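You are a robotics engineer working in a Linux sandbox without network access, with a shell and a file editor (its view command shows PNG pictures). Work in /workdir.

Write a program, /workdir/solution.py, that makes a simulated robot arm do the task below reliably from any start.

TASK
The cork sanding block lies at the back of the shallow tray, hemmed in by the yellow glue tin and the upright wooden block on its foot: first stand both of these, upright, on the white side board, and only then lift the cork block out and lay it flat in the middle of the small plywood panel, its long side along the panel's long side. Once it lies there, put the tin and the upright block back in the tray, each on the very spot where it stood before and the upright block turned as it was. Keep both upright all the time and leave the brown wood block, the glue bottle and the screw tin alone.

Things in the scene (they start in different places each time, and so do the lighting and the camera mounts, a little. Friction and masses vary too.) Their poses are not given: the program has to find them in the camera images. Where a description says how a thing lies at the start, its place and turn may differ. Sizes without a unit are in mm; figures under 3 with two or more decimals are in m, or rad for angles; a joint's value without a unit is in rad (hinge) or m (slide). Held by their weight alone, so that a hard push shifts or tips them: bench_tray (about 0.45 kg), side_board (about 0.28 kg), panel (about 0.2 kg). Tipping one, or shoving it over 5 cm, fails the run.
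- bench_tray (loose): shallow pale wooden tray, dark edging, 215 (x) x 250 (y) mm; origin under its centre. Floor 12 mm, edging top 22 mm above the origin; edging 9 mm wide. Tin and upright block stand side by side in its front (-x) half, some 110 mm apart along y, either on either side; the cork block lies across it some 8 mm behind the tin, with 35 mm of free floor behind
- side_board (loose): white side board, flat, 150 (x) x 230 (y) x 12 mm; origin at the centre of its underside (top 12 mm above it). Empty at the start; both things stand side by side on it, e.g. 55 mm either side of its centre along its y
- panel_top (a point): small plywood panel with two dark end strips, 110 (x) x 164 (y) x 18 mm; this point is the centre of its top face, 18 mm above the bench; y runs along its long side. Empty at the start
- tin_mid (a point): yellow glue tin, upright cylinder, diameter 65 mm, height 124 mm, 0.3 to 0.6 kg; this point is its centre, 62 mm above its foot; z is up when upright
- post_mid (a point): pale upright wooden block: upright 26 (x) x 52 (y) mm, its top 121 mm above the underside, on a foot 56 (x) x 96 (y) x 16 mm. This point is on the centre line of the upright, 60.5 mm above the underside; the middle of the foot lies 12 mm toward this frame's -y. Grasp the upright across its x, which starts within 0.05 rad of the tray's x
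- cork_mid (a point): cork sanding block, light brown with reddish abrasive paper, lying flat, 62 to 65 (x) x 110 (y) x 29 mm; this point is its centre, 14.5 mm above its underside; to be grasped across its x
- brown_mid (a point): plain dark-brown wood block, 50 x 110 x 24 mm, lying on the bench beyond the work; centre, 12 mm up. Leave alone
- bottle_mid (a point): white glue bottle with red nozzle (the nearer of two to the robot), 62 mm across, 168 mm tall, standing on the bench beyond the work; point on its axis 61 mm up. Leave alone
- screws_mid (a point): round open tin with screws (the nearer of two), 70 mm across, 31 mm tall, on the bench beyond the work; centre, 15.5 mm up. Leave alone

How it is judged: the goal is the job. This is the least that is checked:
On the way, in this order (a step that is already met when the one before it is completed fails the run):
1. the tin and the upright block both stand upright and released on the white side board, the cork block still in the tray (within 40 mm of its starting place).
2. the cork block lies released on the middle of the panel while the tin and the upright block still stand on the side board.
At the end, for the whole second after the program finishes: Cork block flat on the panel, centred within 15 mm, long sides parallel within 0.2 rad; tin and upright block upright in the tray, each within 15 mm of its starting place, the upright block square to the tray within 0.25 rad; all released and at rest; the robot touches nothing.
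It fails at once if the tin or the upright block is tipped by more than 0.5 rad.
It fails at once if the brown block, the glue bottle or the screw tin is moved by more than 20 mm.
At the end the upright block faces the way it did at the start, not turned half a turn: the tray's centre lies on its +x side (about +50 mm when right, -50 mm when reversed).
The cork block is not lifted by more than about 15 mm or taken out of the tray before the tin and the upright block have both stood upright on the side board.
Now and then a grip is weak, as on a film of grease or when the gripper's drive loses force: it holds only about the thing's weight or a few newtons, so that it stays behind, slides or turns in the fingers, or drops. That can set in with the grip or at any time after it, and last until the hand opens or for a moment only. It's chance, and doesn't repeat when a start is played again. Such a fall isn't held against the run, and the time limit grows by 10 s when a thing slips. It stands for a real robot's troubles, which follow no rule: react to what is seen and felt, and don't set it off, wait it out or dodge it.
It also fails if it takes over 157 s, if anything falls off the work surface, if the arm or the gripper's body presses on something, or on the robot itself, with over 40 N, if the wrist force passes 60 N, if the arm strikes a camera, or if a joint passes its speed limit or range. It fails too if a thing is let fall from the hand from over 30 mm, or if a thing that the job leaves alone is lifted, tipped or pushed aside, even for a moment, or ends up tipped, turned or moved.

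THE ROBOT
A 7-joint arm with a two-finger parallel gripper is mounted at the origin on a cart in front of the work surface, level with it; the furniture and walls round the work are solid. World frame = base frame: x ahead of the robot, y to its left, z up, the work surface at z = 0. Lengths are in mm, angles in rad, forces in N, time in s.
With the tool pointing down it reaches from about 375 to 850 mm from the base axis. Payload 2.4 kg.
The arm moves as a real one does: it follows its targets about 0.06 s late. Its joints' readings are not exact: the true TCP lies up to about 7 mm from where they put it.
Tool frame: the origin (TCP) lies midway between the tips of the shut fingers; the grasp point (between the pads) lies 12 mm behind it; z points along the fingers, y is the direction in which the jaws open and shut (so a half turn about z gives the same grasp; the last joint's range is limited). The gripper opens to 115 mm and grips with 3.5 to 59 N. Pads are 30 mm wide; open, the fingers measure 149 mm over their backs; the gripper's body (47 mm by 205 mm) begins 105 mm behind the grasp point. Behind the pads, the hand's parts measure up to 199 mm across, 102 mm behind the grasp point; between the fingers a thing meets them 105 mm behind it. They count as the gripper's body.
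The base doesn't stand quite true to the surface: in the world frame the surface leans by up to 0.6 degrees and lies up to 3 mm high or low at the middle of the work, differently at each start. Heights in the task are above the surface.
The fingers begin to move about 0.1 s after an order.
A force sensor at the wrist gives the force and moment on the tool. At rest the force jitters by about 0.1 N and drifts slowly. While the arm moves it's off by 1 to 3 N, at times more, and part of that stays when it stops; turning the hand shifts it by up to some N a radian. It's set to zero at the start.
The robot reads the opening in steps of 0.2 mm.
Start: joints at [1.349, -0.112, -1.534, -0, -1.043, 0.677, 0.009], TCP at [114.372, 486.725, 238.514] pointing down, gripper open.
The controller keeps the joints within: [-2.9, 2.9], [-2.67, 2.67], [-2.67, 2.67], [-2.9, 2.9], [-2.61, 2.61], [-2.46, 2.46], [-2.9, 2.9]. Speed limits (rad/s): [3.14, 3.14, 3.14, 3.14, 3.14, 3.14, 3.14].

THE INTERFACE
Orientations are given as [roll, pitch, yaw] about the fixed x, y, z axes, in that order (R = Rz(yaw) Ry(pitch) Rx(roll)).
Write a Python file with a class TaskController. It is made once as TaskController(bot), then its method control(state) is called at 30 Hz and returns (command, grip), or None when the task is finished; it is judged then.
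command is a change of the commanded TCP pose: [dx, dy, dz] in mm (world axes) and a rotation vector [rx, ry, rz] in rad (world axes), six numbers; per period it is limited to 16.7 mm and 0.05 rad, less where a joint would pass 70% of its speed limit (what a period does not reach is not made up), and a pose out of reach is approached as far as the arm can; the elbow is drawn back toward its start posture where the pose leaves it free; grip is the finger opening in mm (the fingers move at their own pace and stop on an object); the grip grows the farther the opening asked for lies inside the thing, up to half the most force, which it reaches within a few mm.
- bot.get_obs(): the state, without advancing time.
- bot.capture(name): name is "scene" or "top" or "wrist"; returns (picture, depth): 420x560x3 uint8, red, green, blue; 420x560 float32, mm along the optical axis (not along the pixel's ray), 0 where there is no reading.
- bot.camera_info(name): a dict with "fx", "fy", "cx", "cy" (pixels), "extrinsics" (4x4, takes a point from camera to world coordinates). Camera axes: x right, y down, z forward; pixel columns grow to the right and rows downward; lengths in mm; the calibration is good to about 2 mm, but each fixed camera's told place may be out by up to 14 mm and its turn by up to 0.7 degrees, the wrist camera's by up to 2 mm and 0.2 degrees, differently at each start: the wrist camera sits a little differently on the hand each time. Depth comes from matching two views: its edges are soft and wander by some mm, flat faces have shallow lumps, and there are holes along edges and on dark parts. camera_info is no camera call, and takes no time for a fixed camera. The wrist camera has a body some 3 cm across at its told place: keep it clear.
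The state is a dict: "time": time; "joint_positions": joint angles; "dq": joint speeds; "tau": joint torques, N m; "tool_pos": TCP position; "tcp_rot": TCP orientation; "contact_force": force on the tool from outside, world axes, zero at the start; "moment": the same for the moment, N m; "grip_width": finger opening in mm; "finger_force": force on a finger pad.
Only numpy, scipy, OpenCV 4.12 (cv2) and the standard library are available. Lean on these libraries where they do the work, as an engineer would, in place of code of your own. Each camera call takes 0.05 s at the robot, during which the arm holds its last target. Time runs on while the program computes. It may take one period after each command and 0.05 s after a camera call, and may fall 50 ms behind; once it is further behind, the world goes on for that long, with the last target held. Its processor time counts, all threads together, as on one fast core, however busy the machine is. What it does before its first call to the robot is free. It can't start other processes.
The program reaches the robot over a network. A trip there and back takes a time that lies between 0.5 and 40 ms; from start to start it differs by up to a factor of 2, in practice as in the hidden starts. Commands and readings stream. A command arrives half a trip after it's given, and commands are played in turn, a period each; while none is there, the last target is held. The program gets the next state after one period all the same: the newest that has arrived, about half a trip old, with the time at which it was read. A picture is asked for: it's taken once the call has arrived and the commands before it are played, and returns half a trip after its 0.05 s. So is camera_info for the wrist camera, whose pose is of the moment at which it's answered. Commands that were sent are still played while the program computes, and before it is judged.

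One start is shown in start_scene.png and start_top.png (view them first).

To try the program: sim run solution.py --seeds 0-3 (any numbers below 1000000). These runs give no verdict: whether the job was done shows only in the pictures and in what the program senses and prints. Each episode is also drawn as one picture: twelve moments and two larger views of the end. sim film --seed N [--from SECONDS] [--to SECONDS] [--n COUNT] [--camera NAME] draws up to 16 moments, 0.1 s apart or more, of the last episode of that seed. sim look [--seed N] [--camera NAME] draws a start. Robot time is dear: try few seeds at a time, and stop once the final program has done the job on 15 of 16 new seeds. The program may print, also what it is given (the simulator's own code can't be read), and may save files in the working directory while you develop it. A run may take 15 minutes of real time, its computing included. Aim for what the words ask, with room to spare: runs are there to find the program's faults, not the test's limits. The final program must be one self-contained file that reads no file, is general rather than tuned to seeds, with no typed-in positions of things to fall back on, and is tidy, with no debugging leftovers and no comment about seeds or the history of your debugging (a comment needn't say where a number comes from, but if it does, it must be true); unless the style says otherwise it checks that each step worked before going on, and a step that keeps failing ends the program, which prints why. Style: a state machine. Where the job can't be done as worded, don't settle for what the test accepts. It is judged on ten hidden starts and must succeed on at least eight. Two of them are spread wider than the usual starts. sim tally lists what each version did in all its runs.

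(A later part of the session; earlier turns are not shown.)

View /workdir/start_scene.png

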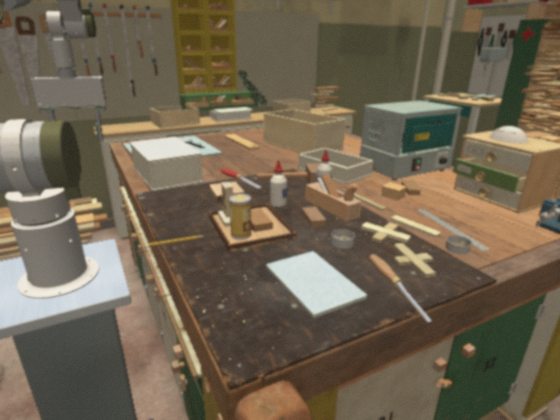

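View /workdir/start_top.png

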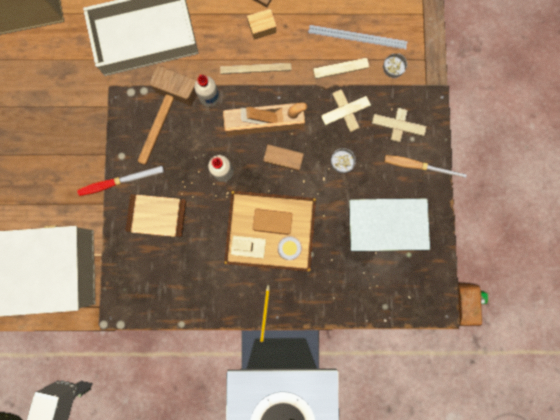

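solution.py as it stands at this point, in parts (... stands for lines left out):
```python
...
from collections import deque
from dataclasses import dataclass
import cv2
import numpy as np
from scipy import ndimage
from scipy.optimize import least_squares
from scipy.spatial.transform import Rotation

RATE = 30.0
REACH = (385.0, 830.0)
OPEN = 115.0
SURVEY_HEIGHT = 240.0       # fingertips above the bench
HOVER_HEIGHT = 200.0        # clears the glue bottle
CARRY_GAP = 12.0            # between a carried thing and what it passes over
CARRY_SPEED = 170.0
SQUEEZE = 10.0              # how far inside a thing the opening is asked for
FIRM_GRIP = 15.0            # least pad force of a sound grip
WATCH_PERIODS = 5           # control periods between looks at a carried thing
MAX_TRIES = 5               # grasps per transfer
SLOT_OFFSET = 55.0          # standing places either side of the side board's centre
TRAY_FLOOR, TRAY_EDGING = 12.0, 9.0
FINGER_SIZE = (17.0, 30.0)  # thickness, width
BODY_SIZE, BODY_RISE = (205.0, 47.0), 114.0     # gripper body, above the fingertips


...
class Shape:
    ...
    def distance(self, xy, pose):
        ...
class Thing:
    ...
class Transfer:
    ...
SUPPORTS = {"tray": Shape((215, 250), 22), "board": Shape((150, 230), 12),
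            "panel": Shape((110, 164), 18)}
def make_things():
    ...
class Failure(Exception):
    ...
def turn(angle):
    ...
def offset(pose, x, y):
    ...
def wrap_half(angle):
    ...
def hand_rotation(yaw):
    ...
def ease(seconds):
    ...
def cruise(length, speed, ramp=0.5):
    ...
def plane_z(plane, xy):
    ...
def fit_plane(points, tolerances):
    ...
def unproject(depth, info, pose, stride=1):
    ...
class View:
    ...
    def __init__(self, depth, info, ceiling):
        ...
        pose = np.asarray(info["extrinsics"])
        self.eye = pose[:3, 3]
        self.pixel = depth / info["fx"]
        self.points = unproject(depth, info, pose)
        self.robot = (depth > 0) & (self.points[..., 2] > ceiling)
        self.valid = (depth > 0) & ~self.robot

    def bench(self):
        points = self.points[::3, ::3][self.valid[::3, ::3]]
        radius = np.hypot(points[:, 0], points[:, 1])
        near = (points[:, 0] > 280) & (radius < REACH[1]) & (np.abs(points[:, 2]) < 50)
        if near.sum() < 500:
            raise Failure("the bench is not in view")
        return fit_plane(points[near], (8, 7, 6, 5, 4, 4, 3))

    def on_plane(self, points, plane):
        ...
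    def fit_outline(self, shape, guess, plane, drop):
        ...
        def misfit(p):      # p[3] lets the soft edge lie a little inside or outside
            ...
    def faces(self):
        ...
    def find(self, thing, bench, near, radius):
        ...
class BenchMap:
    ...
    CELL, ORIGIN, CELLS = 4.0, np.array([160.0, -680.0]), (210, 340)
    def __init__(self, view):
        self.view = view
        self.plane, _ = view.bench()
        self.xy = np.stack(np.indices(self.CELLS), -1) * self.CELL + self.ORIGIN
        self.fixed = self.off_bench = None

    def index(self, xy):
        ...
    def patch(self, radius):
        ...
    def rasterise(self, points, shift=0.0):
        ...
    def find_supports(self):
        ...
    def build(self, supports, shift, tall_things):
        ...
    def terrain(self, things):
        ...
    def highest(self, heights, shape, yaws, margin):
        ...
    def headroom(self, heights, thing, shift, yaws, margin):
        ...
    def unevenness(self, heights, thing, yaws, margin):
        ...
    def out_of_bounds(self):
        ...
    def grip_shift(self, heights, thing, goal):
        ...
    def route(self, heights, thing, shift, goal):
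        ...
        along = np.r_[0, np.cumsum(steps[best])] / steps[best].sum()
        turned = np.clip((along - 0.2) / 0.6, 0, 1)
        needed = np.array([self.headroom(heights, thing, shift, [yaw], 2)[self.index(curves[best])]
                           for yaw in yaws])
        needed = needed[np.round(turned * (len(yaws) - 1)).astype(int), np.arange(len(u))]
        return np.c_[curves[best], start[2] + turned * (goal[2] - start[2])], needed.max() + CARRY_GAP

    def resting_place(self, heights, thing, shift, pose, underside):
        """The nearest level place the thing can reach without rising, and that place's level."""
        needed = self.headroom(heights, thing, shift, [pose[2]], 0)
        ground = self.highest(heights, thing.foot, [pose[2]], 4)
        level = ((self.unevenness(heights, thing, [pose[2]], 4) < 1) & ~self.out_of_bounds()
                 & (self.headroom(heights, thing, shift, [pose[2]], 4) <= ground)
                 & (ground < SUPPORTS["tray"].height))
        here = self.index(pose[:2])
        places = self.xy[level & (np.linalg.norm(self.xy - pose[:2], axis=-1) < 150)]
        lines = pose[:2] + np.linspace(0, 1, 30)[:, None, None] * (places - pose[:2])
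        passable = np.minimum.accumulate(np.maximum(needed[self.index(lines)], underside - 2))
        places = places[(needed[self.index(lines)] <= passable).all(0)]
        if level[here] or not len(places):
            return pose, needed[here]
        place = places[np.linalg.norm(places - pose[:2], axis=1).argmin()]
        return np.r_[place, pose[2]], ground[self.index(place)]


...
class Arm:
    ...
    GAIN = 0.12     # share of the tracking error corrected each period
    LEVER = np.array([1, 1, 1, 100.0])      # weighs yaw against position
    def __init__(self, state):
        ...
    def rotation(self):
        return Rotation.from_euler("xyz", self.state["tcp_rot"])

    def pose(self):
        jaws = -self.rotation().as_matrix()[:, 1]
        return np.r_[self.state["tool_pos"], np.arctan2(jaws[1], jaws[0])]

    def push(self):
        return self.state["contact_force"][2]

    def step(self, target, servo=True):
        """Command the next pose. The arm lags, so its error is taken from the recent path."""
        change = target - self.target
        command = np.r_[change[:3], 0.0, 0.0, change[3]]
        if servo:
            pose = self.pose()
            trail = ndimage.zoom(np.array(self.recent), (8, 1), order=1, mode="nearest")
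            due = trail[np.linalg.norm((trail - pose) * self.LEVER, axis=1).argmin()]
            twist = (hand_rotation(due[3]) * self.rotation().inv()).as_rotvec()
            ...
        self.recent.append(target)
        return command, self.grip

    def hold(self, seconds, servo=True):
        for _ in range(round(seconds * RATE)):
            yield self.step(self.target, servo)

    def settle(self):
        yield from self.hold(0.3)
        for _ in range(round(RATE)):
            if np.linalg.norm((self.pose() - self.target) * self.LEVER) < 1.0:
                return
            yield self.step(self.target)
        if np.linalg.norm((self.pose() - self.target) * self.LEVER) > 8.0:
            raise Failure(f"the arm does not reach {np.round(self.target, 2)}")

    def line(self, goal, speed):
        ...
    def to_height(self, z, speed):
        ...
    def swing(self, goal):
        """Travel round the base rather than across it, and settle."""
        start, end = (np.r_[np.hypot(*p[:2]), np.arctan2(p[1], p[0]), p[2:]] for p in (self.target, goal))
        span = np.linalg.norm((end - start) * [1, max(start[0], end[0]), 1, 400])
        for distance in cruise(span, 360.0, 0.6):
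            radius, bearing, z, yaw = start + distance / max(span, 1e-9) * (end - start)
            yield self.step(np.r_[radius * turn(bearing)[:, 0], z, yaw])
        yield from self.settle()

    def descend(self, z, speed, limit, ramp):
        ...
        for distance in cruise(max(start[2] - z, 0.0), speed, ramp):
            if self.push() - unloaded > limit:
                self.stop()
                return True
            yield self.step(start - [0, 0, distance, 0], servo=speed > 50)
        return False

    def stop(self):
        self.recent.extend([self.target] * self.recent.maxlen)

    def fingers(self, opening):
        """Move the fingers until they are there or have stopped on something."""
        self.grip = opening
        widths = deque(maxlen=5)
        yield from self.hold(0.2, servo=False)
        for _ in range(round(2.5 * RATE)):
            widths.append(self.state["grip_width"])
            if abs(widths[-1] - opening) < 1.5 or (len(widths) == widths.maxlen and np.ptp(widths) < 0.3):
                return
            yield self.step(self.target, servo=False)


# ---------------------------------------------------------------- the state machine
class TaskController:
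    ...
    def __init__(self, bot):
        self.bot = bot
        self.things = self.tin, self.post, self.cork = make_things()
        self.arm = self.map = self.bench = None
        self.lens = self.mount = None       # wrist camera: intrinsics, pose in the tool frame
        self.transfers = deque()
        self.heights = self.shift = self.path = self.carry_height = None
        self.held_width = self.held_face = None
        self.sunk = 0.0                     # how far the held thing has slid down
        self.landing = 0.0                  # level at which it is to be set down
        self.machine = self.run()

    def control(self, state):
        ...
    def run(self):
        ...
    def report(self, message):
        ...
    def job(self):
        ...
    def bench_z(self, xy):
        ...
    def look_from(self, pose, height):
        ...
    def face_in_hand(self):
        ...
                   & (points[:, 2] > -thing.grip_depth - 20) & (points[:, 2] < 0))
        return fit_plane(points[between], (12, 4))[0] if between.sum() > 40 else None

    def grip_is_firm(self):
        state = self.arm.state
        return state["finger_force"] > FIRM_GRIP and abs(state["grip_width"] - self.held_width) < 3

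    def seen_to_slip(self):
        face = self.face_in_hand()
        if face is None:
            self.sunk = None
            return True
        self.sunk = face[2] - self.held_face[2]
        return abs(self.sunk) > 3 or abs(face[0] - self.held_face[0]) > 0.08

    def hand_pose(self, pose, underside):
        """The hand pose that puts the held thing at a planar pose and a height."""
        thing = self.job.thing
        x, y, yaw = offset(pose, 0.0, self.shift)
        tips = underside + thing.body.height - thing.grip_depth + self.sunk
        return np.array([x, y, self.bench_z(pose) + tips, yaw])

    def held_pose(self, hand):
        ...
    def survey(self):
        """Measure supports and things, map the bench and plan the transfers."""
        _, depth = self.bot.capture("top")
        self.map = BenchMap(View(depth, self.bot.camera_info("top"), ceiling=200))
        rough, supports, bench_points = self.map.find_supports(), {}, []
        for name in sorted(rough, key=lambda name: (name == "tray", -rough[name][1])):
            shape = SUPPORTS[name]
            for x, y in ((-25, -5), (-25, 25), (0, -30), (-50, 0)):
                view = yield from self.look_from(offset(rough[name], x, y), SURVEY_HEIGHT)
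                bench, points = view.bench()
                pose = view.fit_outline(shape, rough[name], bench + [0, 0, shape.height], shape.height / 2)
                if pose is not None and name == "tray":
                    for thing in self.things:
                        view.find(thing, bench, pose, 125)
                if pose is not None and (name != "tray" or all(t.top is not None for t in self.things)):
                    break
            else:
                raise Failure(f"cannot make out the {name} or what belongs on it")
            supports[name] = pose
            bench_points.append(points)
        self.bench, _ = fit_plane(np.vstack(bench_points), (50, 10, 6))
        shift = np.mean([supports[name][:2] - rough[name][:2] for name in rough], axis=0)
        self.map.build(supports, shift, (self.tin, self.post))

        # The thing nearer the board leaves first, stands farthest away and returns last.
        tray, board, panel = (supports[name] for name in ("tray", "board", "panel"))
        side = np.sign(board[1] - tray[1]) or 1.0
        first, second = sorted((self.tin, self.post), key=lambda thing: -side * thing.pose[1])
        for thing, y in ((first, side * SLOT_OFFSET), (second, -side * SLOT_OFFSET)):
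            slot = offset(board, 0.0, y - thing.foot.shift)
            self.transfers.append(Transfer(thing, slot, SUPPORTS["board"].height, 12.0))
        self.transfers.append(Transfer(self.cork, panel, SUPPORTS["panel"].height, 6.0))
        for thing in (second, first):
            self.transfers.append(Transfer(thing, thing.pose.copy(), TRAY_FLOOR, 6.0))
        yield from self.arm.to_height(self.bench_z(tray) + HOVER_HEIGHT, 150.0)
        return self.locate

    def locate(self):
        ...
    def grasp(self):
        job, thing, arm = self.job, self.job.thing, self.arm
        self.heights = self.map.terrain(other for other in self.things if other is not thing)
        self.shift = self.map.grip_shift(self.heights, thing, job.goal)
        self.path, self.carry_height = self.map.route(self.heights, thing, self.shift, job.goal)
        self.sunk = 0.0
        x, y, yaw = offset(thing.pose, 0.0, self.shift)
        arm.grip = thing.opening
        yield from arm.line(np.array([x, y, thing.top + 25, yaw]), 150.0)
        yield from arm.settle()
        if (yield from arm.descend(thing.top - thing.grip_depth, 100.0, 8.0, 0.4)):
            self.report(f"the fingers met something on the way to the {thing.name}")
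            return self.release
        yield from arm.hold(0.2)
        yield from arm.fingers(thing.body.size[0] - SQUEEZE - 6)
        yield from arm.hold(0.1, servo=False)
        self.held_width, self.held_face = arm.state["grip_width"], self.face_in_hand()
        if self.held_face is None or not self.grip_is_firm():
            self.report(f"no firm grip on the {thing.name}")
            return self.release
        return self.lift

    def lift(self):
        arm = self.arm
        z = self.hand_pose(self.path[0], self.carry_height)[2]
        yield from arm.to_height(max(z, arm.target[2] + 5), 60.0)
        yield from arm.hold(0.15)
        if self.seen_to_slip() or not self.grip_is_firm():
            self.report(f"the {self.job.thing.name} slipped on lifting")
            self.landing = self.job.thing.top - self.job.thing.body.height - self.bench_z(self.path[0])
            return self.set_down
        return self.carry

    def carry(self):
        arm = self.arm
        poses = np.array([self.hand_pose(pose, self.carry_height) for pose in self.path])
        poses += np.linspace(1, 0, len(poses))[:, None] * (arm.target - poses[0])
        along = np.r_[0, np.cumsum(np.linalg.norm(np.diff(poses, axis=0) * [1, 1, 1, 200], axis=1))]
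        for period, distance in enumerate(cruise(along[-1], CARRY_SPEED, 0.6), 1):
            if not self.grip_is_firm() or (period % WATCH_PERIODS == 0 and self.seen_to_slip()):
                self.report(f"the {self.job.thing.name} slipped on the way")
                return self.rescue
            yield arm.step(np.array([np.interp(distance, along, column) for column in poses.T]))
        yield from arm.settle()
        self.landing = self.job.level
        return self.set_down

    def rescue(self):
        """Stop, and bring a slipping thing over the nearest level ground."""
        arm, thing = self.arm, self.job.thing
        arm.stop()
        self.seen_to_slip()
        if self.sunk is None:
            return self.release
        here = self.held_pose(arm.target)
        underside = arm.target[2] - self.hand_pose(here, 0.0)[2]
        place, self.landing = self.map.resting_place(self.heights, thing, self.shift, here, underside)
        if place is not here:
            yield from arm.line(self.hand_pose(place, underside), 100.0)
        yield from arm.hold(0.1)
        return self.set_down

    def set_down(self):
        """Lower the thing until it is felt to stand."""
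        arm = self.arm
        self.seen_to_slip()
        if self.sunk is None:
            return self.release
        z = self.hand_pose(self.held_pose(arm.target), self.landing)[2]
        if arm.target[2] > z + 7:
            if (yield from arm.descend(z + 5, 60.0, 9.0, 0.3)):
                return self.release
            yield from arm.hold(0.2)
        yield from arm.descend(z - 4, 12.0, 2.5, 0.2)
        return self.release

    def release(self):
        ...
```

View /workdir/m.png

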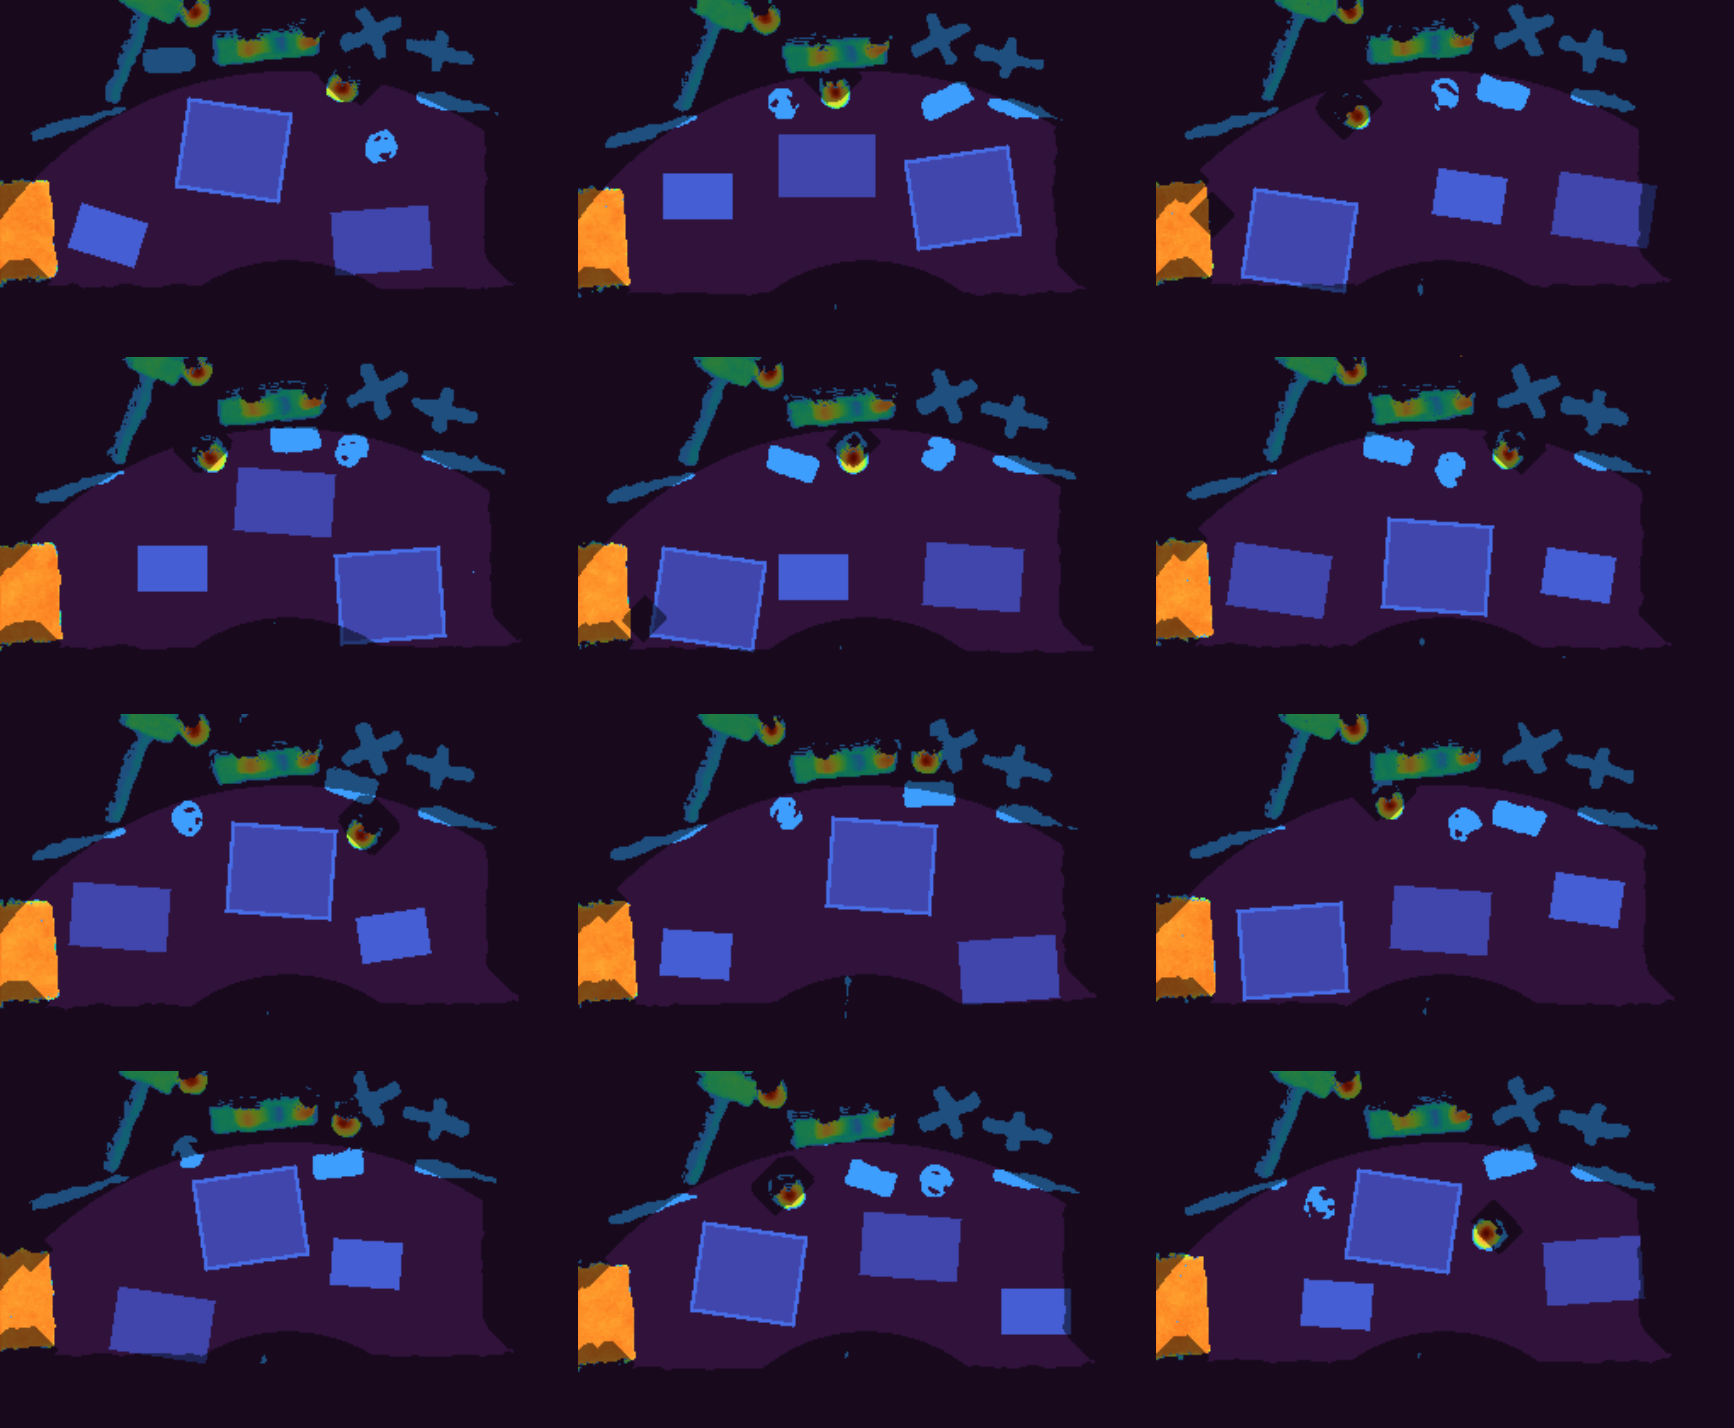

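```bash
cd /workdir; python3 - <<'E'
s=open('solution.py').read()
s=s.replace('''    def bench(self):
        points = self.points[::3, ::3][self.valid[::3, ::3]]
''','''    def bench(self, supports):
        """The bench's plane and points, leaving out the supports at their rough poses."""
        points = self.points[::3, ::3][self.valid[::3, ::3]]
        for name, pose in supports.items():
            points = points[SUPPORTS[name].distance(points[:, :2], pose) > 25]
''').replace("self.plane, _ = view.bench()","self.plane, _ = view.bench({})").replace("bench, points = view.bench()","bench, points = view.bench(rough)")
open('solution.py','w').write(s)
E
cat > go.sh <<'E'
cat solution.py wrap.py > dev.py; sim run dev.py --seeds $1
E
bash go.sh 4-4
```

```text
seed 4: ran (97.92 s, 1.93 s of it while the program computed)
  peaks (forces smoothed over 0.04 s; joint_speed as a share of its limit): {'wrist_N': 8.02, 'joint_speed': 0.28}
  printed:
          grasp tin [ 3.7714e+02  3.0867e+02 -1.3000e-01] top 134.7 tilt 0.01 w 64.63499999999999 ff 29.5 ch 34.0 sh 0.0 face [-2.000e-02 -1.000e-02 -6.251e+01]
          down dz -1.5 sunk 0.0 F [-0.6 -0.2  0.2]
      26.8 s  tin in place, 1.3 mm from its goal
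          grasp upright block [ 3.9342e+02  4.3810e+02 -1.0000e-01] top 133.7 tilt 0.018 w 25.884999999999998 ff 29.5 ch 34.0 sh -4.0 face [-2.000e-02 -1.000e-02 -5.969e+01]
          down dz 3.3 sunk -0.0 F [ 0.4 -0.8  3.9]
      44.4 s  upright block in place, 2.3 mm from its goal
          grasp cork block [ 4.5800e+02  3.4585e+02 -1.2000e-01] top 41.6 tilt 0.011 w 61.690000000000005 ff 29.5 ch 34.0 sh 0.0 face [-1.000e-02 -1.000e-02 -2.456e+01]
          down dz 0.2 sunk 0.0 F [ 0.3 -0.9  3. ]
      59.7 s  cork block in place, 1.7 mm from its goal
          grasp upright block [ 4.8737e+02 -1.9755e+02 -9.0000e-02] top 134.5 tilt 0.006 w 25.884999999999998 ff 29.4 ch 34.0 sh -4.0 face [ 0.000e+00  1.000e-02 -6.194e+01]
          down dz 0.1 sunk -0.0 F [-0.   0.4  1.5]
      77.7 s  upright block in place, 1.1 mm from its goal
          grasp tin [ 4.7751e+02 -3.1902e+02 -1.0000e-01] top 136.4 tilt 0.004 w 64.63499999999999 ff 29.5 ch 34.0 sh 0.0 face [-0.000e+00 -1.000e-02 -5.965e+01]
          down dz 0.8 sunk 0.0 F [-0.3  0.4 -0.9]
      96.4 s  tin in place, 1.0 mm from its goal
      96.4 s  job done
    saved 0
seed 4 drawn, picture: /workdir/pics/film_15_4.png
1 run
```

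View /workdir/pics/film_15_4.png

```bash
cd /workdir; sed -i 's/^import pickle as _pk.*/&\nnp.set_printoptions(suppress=True)/' wrap.py; cat > plot.py <<'E'
import pickle,sys,numpy as np,cv2
d=pickle.load(open(f'data/r{sys.argv[1]}.pkl','rb'));L=d['log']
t=np.array([l[0]['time'] for l in L]);t0=float(sys.argv[2]) if len(sys.argv)>2 else 0;t1=float(sys.argv[3]) if len(sys.argv)>3 else t[-1]
P=np.array([l[0]['tool_pos'] for l in L]);T=np.array([l[2] for l in L]);F=np.array([l[0]['contact_force'] for l in L]);M=np.array([l[0]['moment'] for l in L])
f=[(a,b) for a,b in d['faces'] if b is not None];ft=np.array([a for a,b in f]);fv=np.array([b for a,b in f])
rows=[('z',[(t,P[:,2]),(t,T[:,2])]),('speed',[(t[1:],np.linalg.norm(np.diff(P,axis=0),axis=1)/np.maximum(np.diff(t),1e-3))]),('F',[(t,F[:,i]) for i in range(3)]),('M',[(t,M[:,i]) for i in range(3)]),('w,ff',[(t,[l[0]['grip_width'] for l in L]),(t,[l[0]['finger_force'] for l in L])]),('face z',[(ft,fv[:,2])]),('slope',[(ft,fv[:,0]),(ft,fv[:,1])])]
W,H=1700,170;im=np.full((H*len(rows),W,3),255,np.uint8);X=lambda x:60+(np.asarray(x)-t0)/(t1-t0)*(W-70)
for i,(n,ss) in enumerate(rows):
    ss=[(np.array(a)[(a>=t0)&(a<=t1)],np.array(b)[(a>=t0)&(a<=t1)]) for a,b in ss];v=np.concatenate([b for a,b in ss])
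    if not len(v): continue
    lo,hi=v.min(),v.max()+1e-6
    for (a,b),c in zip(ss,[(0,0,220),(0,150,0),(220,0,0)]): cv2.polylines(im,[np.c_[X(a),i*H+H-10-(b-lo)/(hi-lo)*(H-20)].astype(np.int32)],False,c,1,cv2.LINE_AA)
    for s,y in((f'{hi:.2f}',15),(n,H//2),(f'{lo:.2f}',H-8)): cv2.putText(im,s,(0,i*H+y),0,.45,(0,0,0))
for j,(a,n) in enumerate(d['ev']):
    if t0<=a<=t1: x=int(X(a));cv2.line(im,(x,0),(x,len(im)),(190,190,190));cv2.putText(im,f'{n} {a:.1f}',(x,12+12*(j%4)),0,.4,(0,0,0))
R=[]
for h,p,c in d['routes']:
    a=cv2.applyColorMap(np.clip(h*1.8,0,255).astype(np.uint8),cv2.COLORMAP_TURBO);cv2.polylines(a,[((p[:,:2]-[160,-680])/4)[:,::-1].astype(np.int32)],False,(255,255,255));R.append(a[::-1,::-1])
R=np.hstack((R+[R[0]*0]*5)[:5]);cv2.imwrite('m.png',np.vstack([im,R]))
E
python3 plot.py 0 10 46
```

View /workdir/m.png

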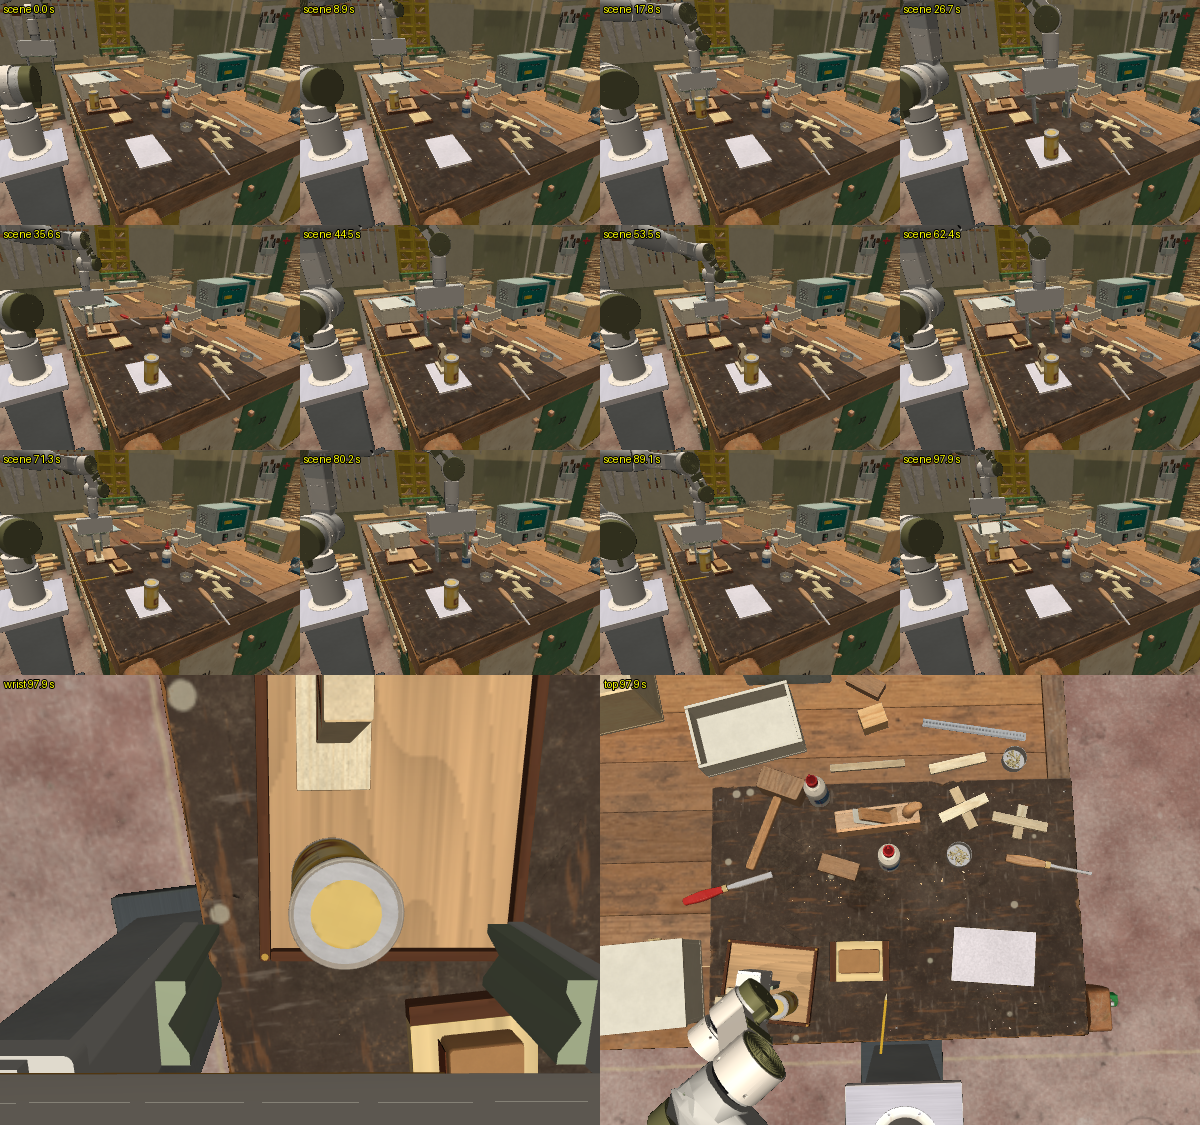

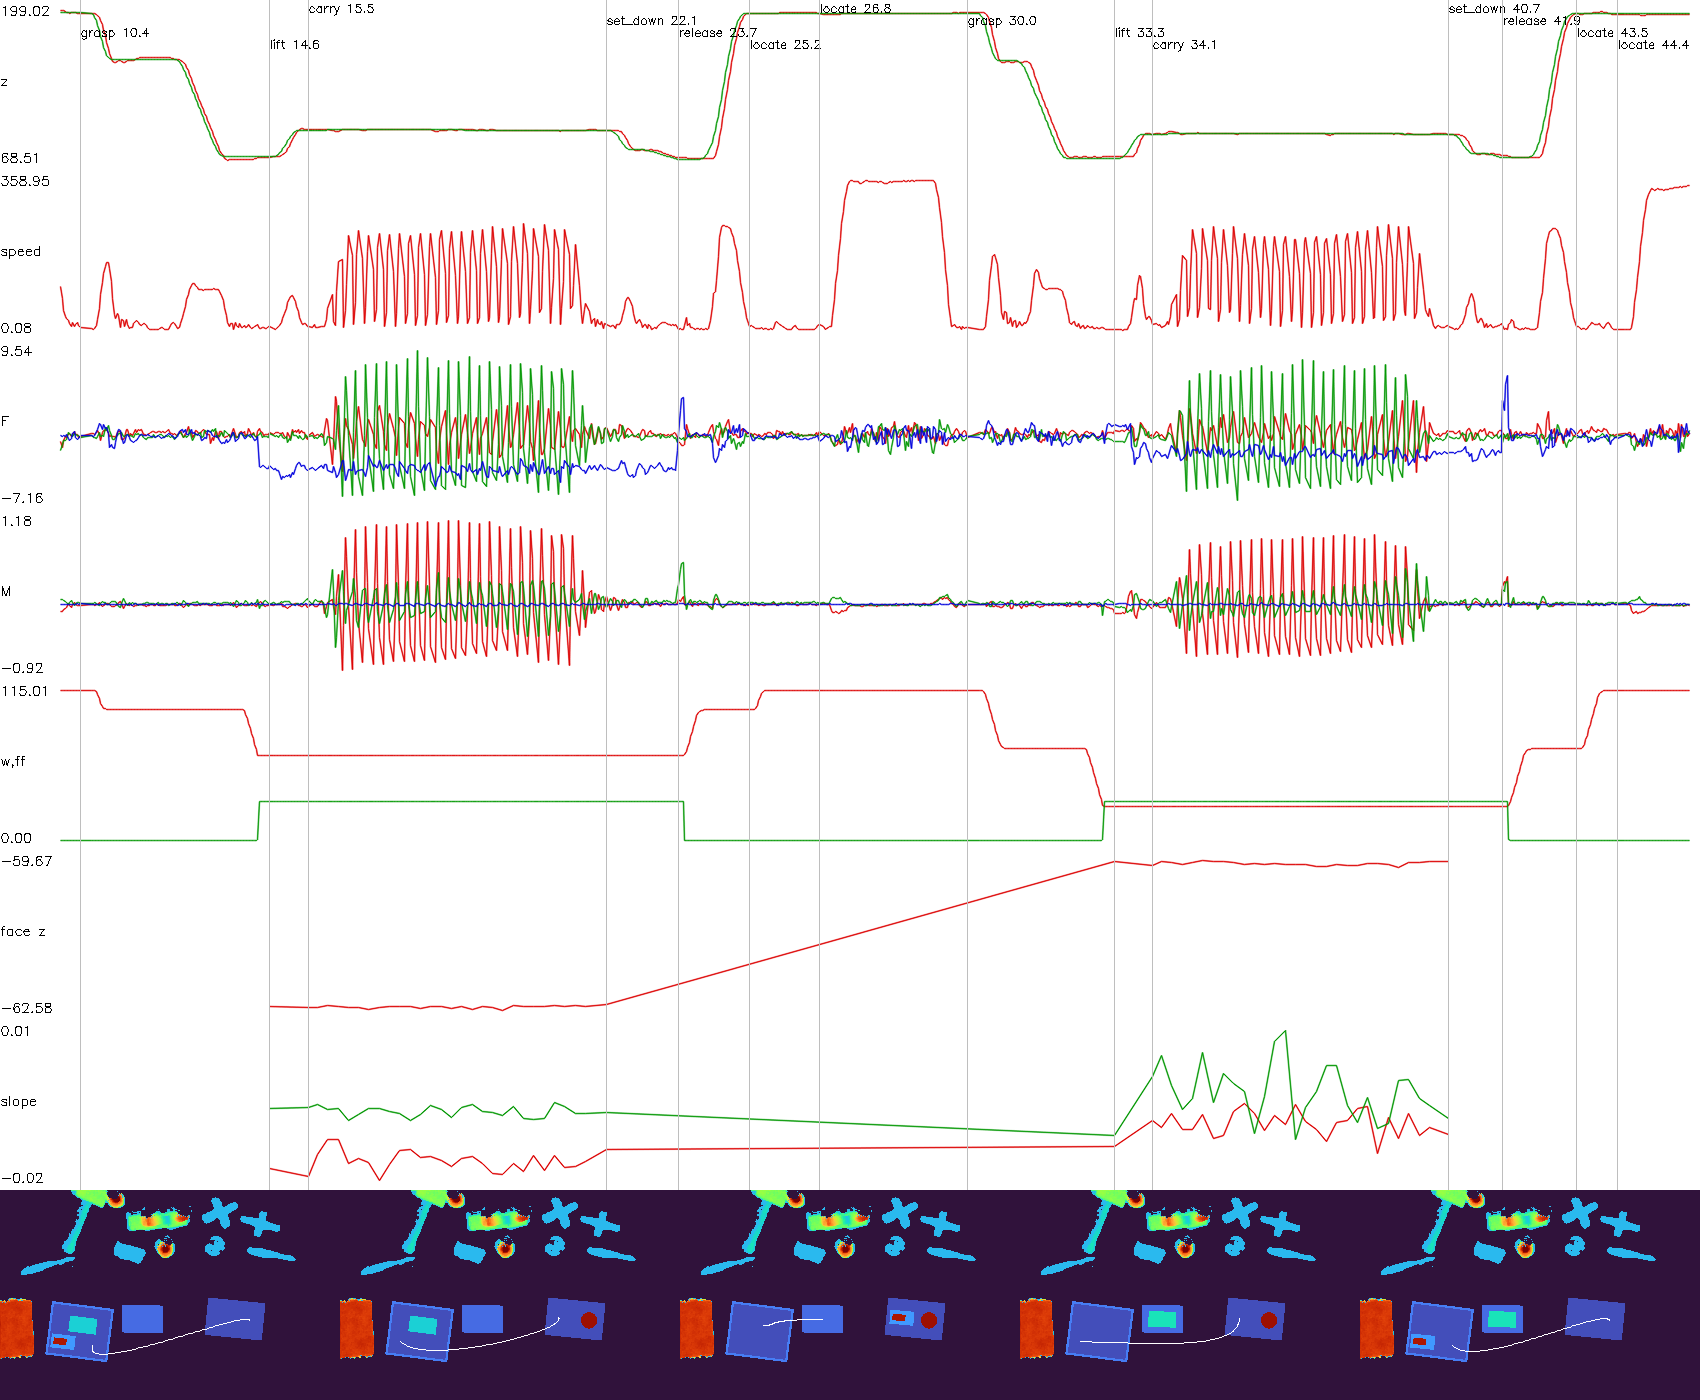

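```bash
cd /workdir; python3 - <<'E'
s=open('solution.py').read()
def rep(a,b):
    global s
    assert s.count(a)==1,a
    s=s.replace(a,b)
def block(a,b,new):
    global s
    i=s.index(a);j=s.index(b,i);s=s[:i]+new+s[j:]
rep("CARRY_SPEED = 170.0","CARRY_SPEED = 140.0")
rep("SQUEEZE = 10.0 ","SQUEEZE = 12.0 ")
rep("- SQUEEZE - 6)","- SQUEEZE)")
rep("WATCH_PERIODS = 5           # control periods between looks at a carried thing\n","LONGEST_LEG = 260.0         # of a carry, between two looks at the thing in the hand\n")
rep('''    def resting_place(''','''    def checkpoints(self, heights, thing, path):
        """Indices along a path at which to stop and look: before the ground rises, and at the end."""
        ground = self.highest(heights, thing.foot, [path[0, 2], path[-1, 2]], 16)[self.index(path[:, :2])]
        along = np.r_[0, np.cumsum(np.linalg.norm(np.diff(path[:, :2], axis=0), axis=1))]
        stops = [0]
        for i in range(1, len(path) - 1):
            leg = along[i] - along[stops[-1]]
            rises = ground[i + 1] > ground[i] + 5
            if (rises and leg > 60) or (leg > LONGEST_LEG and along[-1] - along[i] > 120):
                stops.append(i)
        return stops[1:] + [len(path) - 1]

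    def resting_place(''')
block("    def settle(self):","    def line(",'''    def settle(self, tolerance):
        yield from self.hold(0.3)
        for _ in range(round(RATE)):
            if np.linalg.norm((self.pose() - self.target) * self.LEVER) < tolerance:
                return
            yield self.step(self.target)
        if np.linalg.norm((self.pose() - self.target) * self.LEVER) > 8.0:
            raise Failure(f"the arm does not reach {np.round(self.target, 2)}")

''')
rep('''z, yaw])
        yield from self.settle()''','''z, yaw])
        yield from self.settle(4.0)''')
rep('''150.0)
        yield from arm.settle()''','''150.0)
        yield from arm.settle(1.5)''')
rep('''    def push(self):
        return self.state["contact_force"][2]
''','''    def push(self):
        return self.state["contact_force"][2]

    def load(self):
        """Upward force and the two tipping moments on the tool."""
        return np.r_[self.push(), self.state["moment"][:2]]
''')
block("    def stop(self):","    def fingers(",'''    def stop(self):
        self.recent.extend([self.target] * self.recent.maxlen)

    def brake(self):
        """Stop, and take back the lead that the target has over the arm."""
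        start, goal = self.target, np.r_[self.pose()[:2], self.target[2:]]
        for share in (0.4, 0.8, 1.0):
            yield self.step(start + share * (goal - start), servo=False)
        self.stop()

''')
rep("        self.sunk = 0.0                     # how far the held thing has slid down\n","        self.depth = None                   # of the fingertips below the held thing's top\n")
block("    def seen_to_slip(","    def hand_pose(",'''    def has_slipped(self):
        """Look at and feel the held thing; its depth becomes None if it has left the hand."""
        face = self.face_in_hand()
        if face is None:
            self.depth = None
            return True
        self.depth = -face[2]
        moved = np.abs(face - self.held_face)
        return moved[2] > 3 or moved[0] > 0.08 or not self.grip_is_firm()

''')
rep("thing.body.height - thing.grip_depth + self.sunk","thing.body.height - self.depth")
rep("        self.sunk = 0.0\n","")
rep('''            return self.release
        return self.lift''','''            return self.release
        self.depth = -self.held_face[2]
        return self.lift''')
rep("if self.seen_to_slip() or not self.grip_is_firm():","if self.has_slipped():")
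block("    def carry(self):","    def rescue(",'''    def carry(self):
        """Follow the route leg by leg, stopping at once if the load feels different."""
        arm, thing = self.arm, self.job.thing
        poses = np.array([self.hand_pose(pose, self.carry_height) for pose in self.path])
        poses += np.linspace(1, 0, len(poses))[:, None] * (arm.target - poses[0])
        along = np.r_[0, np.cumsum(np.linalg.norm(np.diff(poses, axis=0) * [1, 1, 1, 200], axis=1))]
        done, alarms = 0.0, 0
        for stop in along[self.map.checkpoints(self.heights, thing, self.path)]:
            while done < stop - 1e-6:
                loads = [arm.load()]
                for distance in done + cruise(stop - done, CARRY_SPEED, 0.5):
                    loads.append(arm.load())
                    change = np.mean(loads[-2:], axis=0) - np.median(loads[-30:], axis=0)
                    if not self.grip_is_firm() or change[0] > LANDING_FORCE or np.hypot(*change[1:]) > DRAG_MOMENT:
                        yield from arm.brake()
                        done = along[np.linalg.norm(poses[:, :2] - arm.target[:2], axis=1).argmin()]
                        alarms += 1
                        print("ALARM", round(arm.state["time"], 2), change.round(2))
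                        break
                    yield arm.step(np.array([np.interp(distance, along, column) for column in poses.T]))
                    done = distance
                if self.has_slipped() or alarms > MAX_ALARMS:
                    self.report(f"the {thing.name} slipped or caught on the way")
                    return self.rescue
                yield from arm.hold(0.1)
        yield from arm.settle(1.5)
        self.landing = self.job.level
        return self.set_down

''')
rep('''        """Stop, and bring a slipping thing over the nearest level ground."""
        arm, thing = self.arm, self.job.thing
        arm.stop()
        self.seen_to_slip()
        if self.sunk is None:''','''        """Bring a slipping thing over the nearest level ground."""
        arm, thing = self.arm, self.job.thing
        if self.depth is None:''')
rep('''        self.seen_to_slip()
        if self.sunk is None:''','''        self.has_slipped()
        if self.depth is None:''')
rep('''z + 7:
            if (yield from arm.descend(z + 5,''','''z + 8:
            if (yield from arm.descend(z + 6,''')
rep("MAX_TRIES = 5 ","LANDING_FORCE = 1.6         # loss of weight that suggests a carried thing has touched down\nDRAG_MOMENT = 0.4           # N m at the wrist that suggest it drags or has caught\nMAX_ALARMS = 4              # such stops in one carry before it is put down\nMAX_TRIES = 5 ")
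open('solution.py','w').write(s)
w=open('wrap.py').read().replace("s.sunk","s.depth").replace("'sunk'","'depth'");open('wrap.py','w').write(w)
E
bash go.sh 0-3
```

```text
seed 0: ran (85.86 s, 1.95 s of it while the program computed)
  peaks (forces smoothed over 0.04 s; joint_speed as a share of its limit): {'wrist_N': 5.82, 'joint_speed': 0.24}
  printed:
          grasp tin [573.75  71.79  -0.15] top 136.3 tilt 0.003 w 64.63499999999999 ff 29.5 ch 34.0 sh 0.0 face [ -0.01  -0.01 -59.08]
          down dz -0.3 depth 59.1 F [-1.5 -0.2 -1. ]
      22.5 s  tin in place, 2.8 mm from its goal
          grasp upright block [590.03 197.71  -0.21] top 135.3 tilt 0.004 w 25.884999999999998 ff 29.4 ch 34.0 sh -4.0 face [  0.    -0.   -58.99]
          down dz 1.5 depth 58.9 F [-2.   0.3  1.8]
      38.0 s  upright block in place, 2.3 mm from its goal
          grasp cork block [658.56 122.64  -0.15] top 42.1 tilt 0.005 w 61.690000000000005 ff 29.5 ch 34.0 sh 0.0 face [ -0.    -0.01 -24.43]
          down dz 0.4 depth 24.5 F [-0.4  0.2  5.8]
      52.9 s  cork block in place, 1.3 mm from its goal
          grasp upright block [ 417.48 -160.7     0.07] top 134.3 tilt 0.005 w 25.884999999999998 ff 29.4 ch 34.0 sh -4.0 face [  0.01  -0.   -59.08]
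          down dz 2.4 depth 59.0 F [-0.4  1.2  3.4]
      69.3 s  upright block in place, 0.6 mm from its goal
          grasp tin [ 426.52 -281.95    0.07] top 135.4 tilt 0.004 w 64.63499999999999 ff 29.5 ch 34.0 sh 0.0 face [  0.    -0.01 -58.78]
          down dz 0.7 depth 58.7 F [-1.2  0.7 -0.3]
      84.3 s  tin in place, 0.9 mm from its goal
      84.3 s  job done
    saved 2
seed 1: ran (84.62 s, 1.93 s of it while the program computed)
  peaks (forces smoothed over 0.04 s; joint_speed as a share of its limit): {'wrist_N': 7.43, 'joint_speed': 0.25}
  printed:
          grasp tin [ 481.35 -203.84    0.13] top 134.6 tilt 0.003 w 64.63499999999999 ff 29.5 ch 34.0 sh 0.0 face [ -0.    -0.02 -59.67]
    ALARM 14.32 [ 1.75 -0.   -0.05]
          down dz 0.3 depth 59.6 F [0.1 1.4 0.9]
      21.7 s  tin in place, 0.7 mm from its goal
          grasp upright block [ 492.32 -301.2     0.16] top 133.9 tilt 0.003 w 25.884999999999998 ff 29.4 ch 34.0 sh -4.0 face [  0.01   0.   -58.63]
          down dz 2.3 depth 58.6 F [0.6 1.4 3.6]
      36.7 s  upright block in place, 1.3 mm from its goal
          grasp cork block [ 561.22 -231.71    0.15] top 41.4 tilt 0.003 w 61.690000000000005 ff 29.4 ch 34.0 sh 0.0 face [  0.    -0.02 -23.35]
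          down dz 1.1 depth 23.3 F [-0.2  0.1  2.5]
      53.5 s  cork block in place, 1.4 mm from its goal
          grasp upright block [610.24  26.28  -0.04] top 135.0 tilt 0.004 w 25.884999999999998 ff 29.4 ch 34.0 sh -4.0 face [ -0.01  -0.01 -58.24]
          down dz 1.1 depth 58.2 F [0.6 0.4 2.1]
      68.5 s  upright block in place, 2.3 mm from its goal
          grasp tin [613.14 123.13  -0.03] top 136.1 tilt 0.004 w 64.63499999999999 ff 29.5 ch 34.0 sh 0.0 face [ -0.01  -0.02 -58.31]
          down dz -0.7 depth 58.4 F [-0.4  0.2  0.8]
      83.1 s  tin in place, 1.9 mm from its goal
      83.1 s  job done
    saved 3
seed 2: ran (103.19 s, 1.88 s of it while the program computed)
  peaks (forces smoothed over 0.04 s; joint_speed as a share of its limit): {'wrist_N': 6.21, 'joint_speed': 0.24}
  printed:
          grasp tin [360.54 278.07  -0.13] top 134.1 tilt 0.008 w 64.47999999999999 ff 29.5 ch 34.0 sh 0.0 face [  0.01  -0.   -60.18]
          down dz -0.1 depth 60.1 F [-0.7 -0.6  1.2]
      26.9 s  tin in place, 0.9 mm from its goal
          grasp upright block [376.92 400.46  -0.13] top 133.6 tilt 0.006 w 25.884999999999998 ff 29.4 ch 34.0 sh -4.0 face [ -0.     0.   -58.77]
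          down dz 1.8 depth 58.7 F [-0.1 -0.6  2.5]
      46.2 s  upright block in place, 2.1 mm from its goal
          grasp cork block [447.2  333.14  -0.1 ] top 41.0 tilt 0.01 w 61.690000000000005 ff 29.5 ch 34.0 sh 0.0 face [  0.    0.  -23.5]
          down dz 0.9 depth 23.4 F [-0.  -1.   2.9]
      62.2 s  cork block in place, 0.6 mm from its goal
          grasp upright block [ 495.9  -317.12   -0.14] top 134.5 tilt 0.005 w 25.884999999999998 ff 29.4 ch 34.0 sh -4.0 face [  0.01   0.   -58.34]
          down dz 0.7 depth 58.3 F [-0.4 -0.1  0.9]
      81.0 s  upright block in place, 0.9 mm from its goal
          grasp tin [ 480.05 -437.37   -0.14] top 135.4 tilt 0.002 w 64.63499999999999 ff 29.5 ch 34.0 sh 0.0 face [  0.01  -0.01 -59.38]
          down dz -0.8 depth 59.4 F [-0.6 -0.2  1. ]
     101.7 s  tin in place, 0.5 mm from its goal
     101.7 s  job done
    saved 4
seed 3: ran (84.15 s, 1.94 s of it while the program computed)
  peaks (forces smoothed over 0.04 s; joint_speed as a share of its limit): {'wrist_N': 5.51, 'joint_speed': 0.26}
  printed:
          grasp tin [ 377.24 -172.06    0.02] top 134.2 tilt 0.002 w 64.47999999999999 ff 29.5 ch 34.0 sh 0.0 face [ -0.01  -0.01 -60.21]
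          down dz 1.1 depth 60.1 F [-0.1 -0.6 -0.9]
      21.1 s  tin in place, 2.0 mm from its goal
          grasp upright block [ 380.24 -269.     -0.03] top 132.9 tilt 0.005 w 25.884999999999998 ff 29.5 ch 34.0 sh -4.0 face [ -0.     0.   -59.47]
          down dz 2.5 depth 59.3 F [-1.3  1.  10.3]
      36.6 s  upright block in place, 1.1 mm from its goal
          grasp cork block [ 455.37 -232.72    0.03] top 41.0 tilt 0.001 w 61.690000000000005 ff 29.5 ch 34.0 sh 0.0 face [  0.01  -0.   -23.13]
          down dz 1.2 depth 23.1 F [-0.8  0.3  2.1]
      52.7 s  cork block in place, 2.1 mm from its goal
          grasp upright block [643.54 -28.69  -0.11] top 135.1 tilt 0.003 w 25.884999999999998 ff 29.5 ch 34.0 sh -4.0 face [ -0.   -0.  -60.1]
          down dz 0.7 depth 60.1 F [-0.8  0.8  0.9]
      67.7 s  upright block in place, 2.0 mm from its goal
          grasp tin [653.24  68.19  -0.11] top 136.1 tilt 0.005 w 64.47999999999999 ff 29.5 ch 34.0 sh 0.0 face [ -0.01  -0.   -59.6 ]
          down dz -0.8 depth 59.6 F [-0.7  0.3  0.9]
      82.6 s  tin in place, 3.0 mm from its goal
      82.6 s  job done
    saved 1
seed 0 drawn, picture: /workdir/pics/film_19_0.png
seed 1 drawn, picture: /workdir/pics/film_19_1.png
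seed 2 drawn, picture: /workdir/pics/film_19_2.png
seed 3 drawn, picture: /workdir/pics/film_19_3.png
4 run
```

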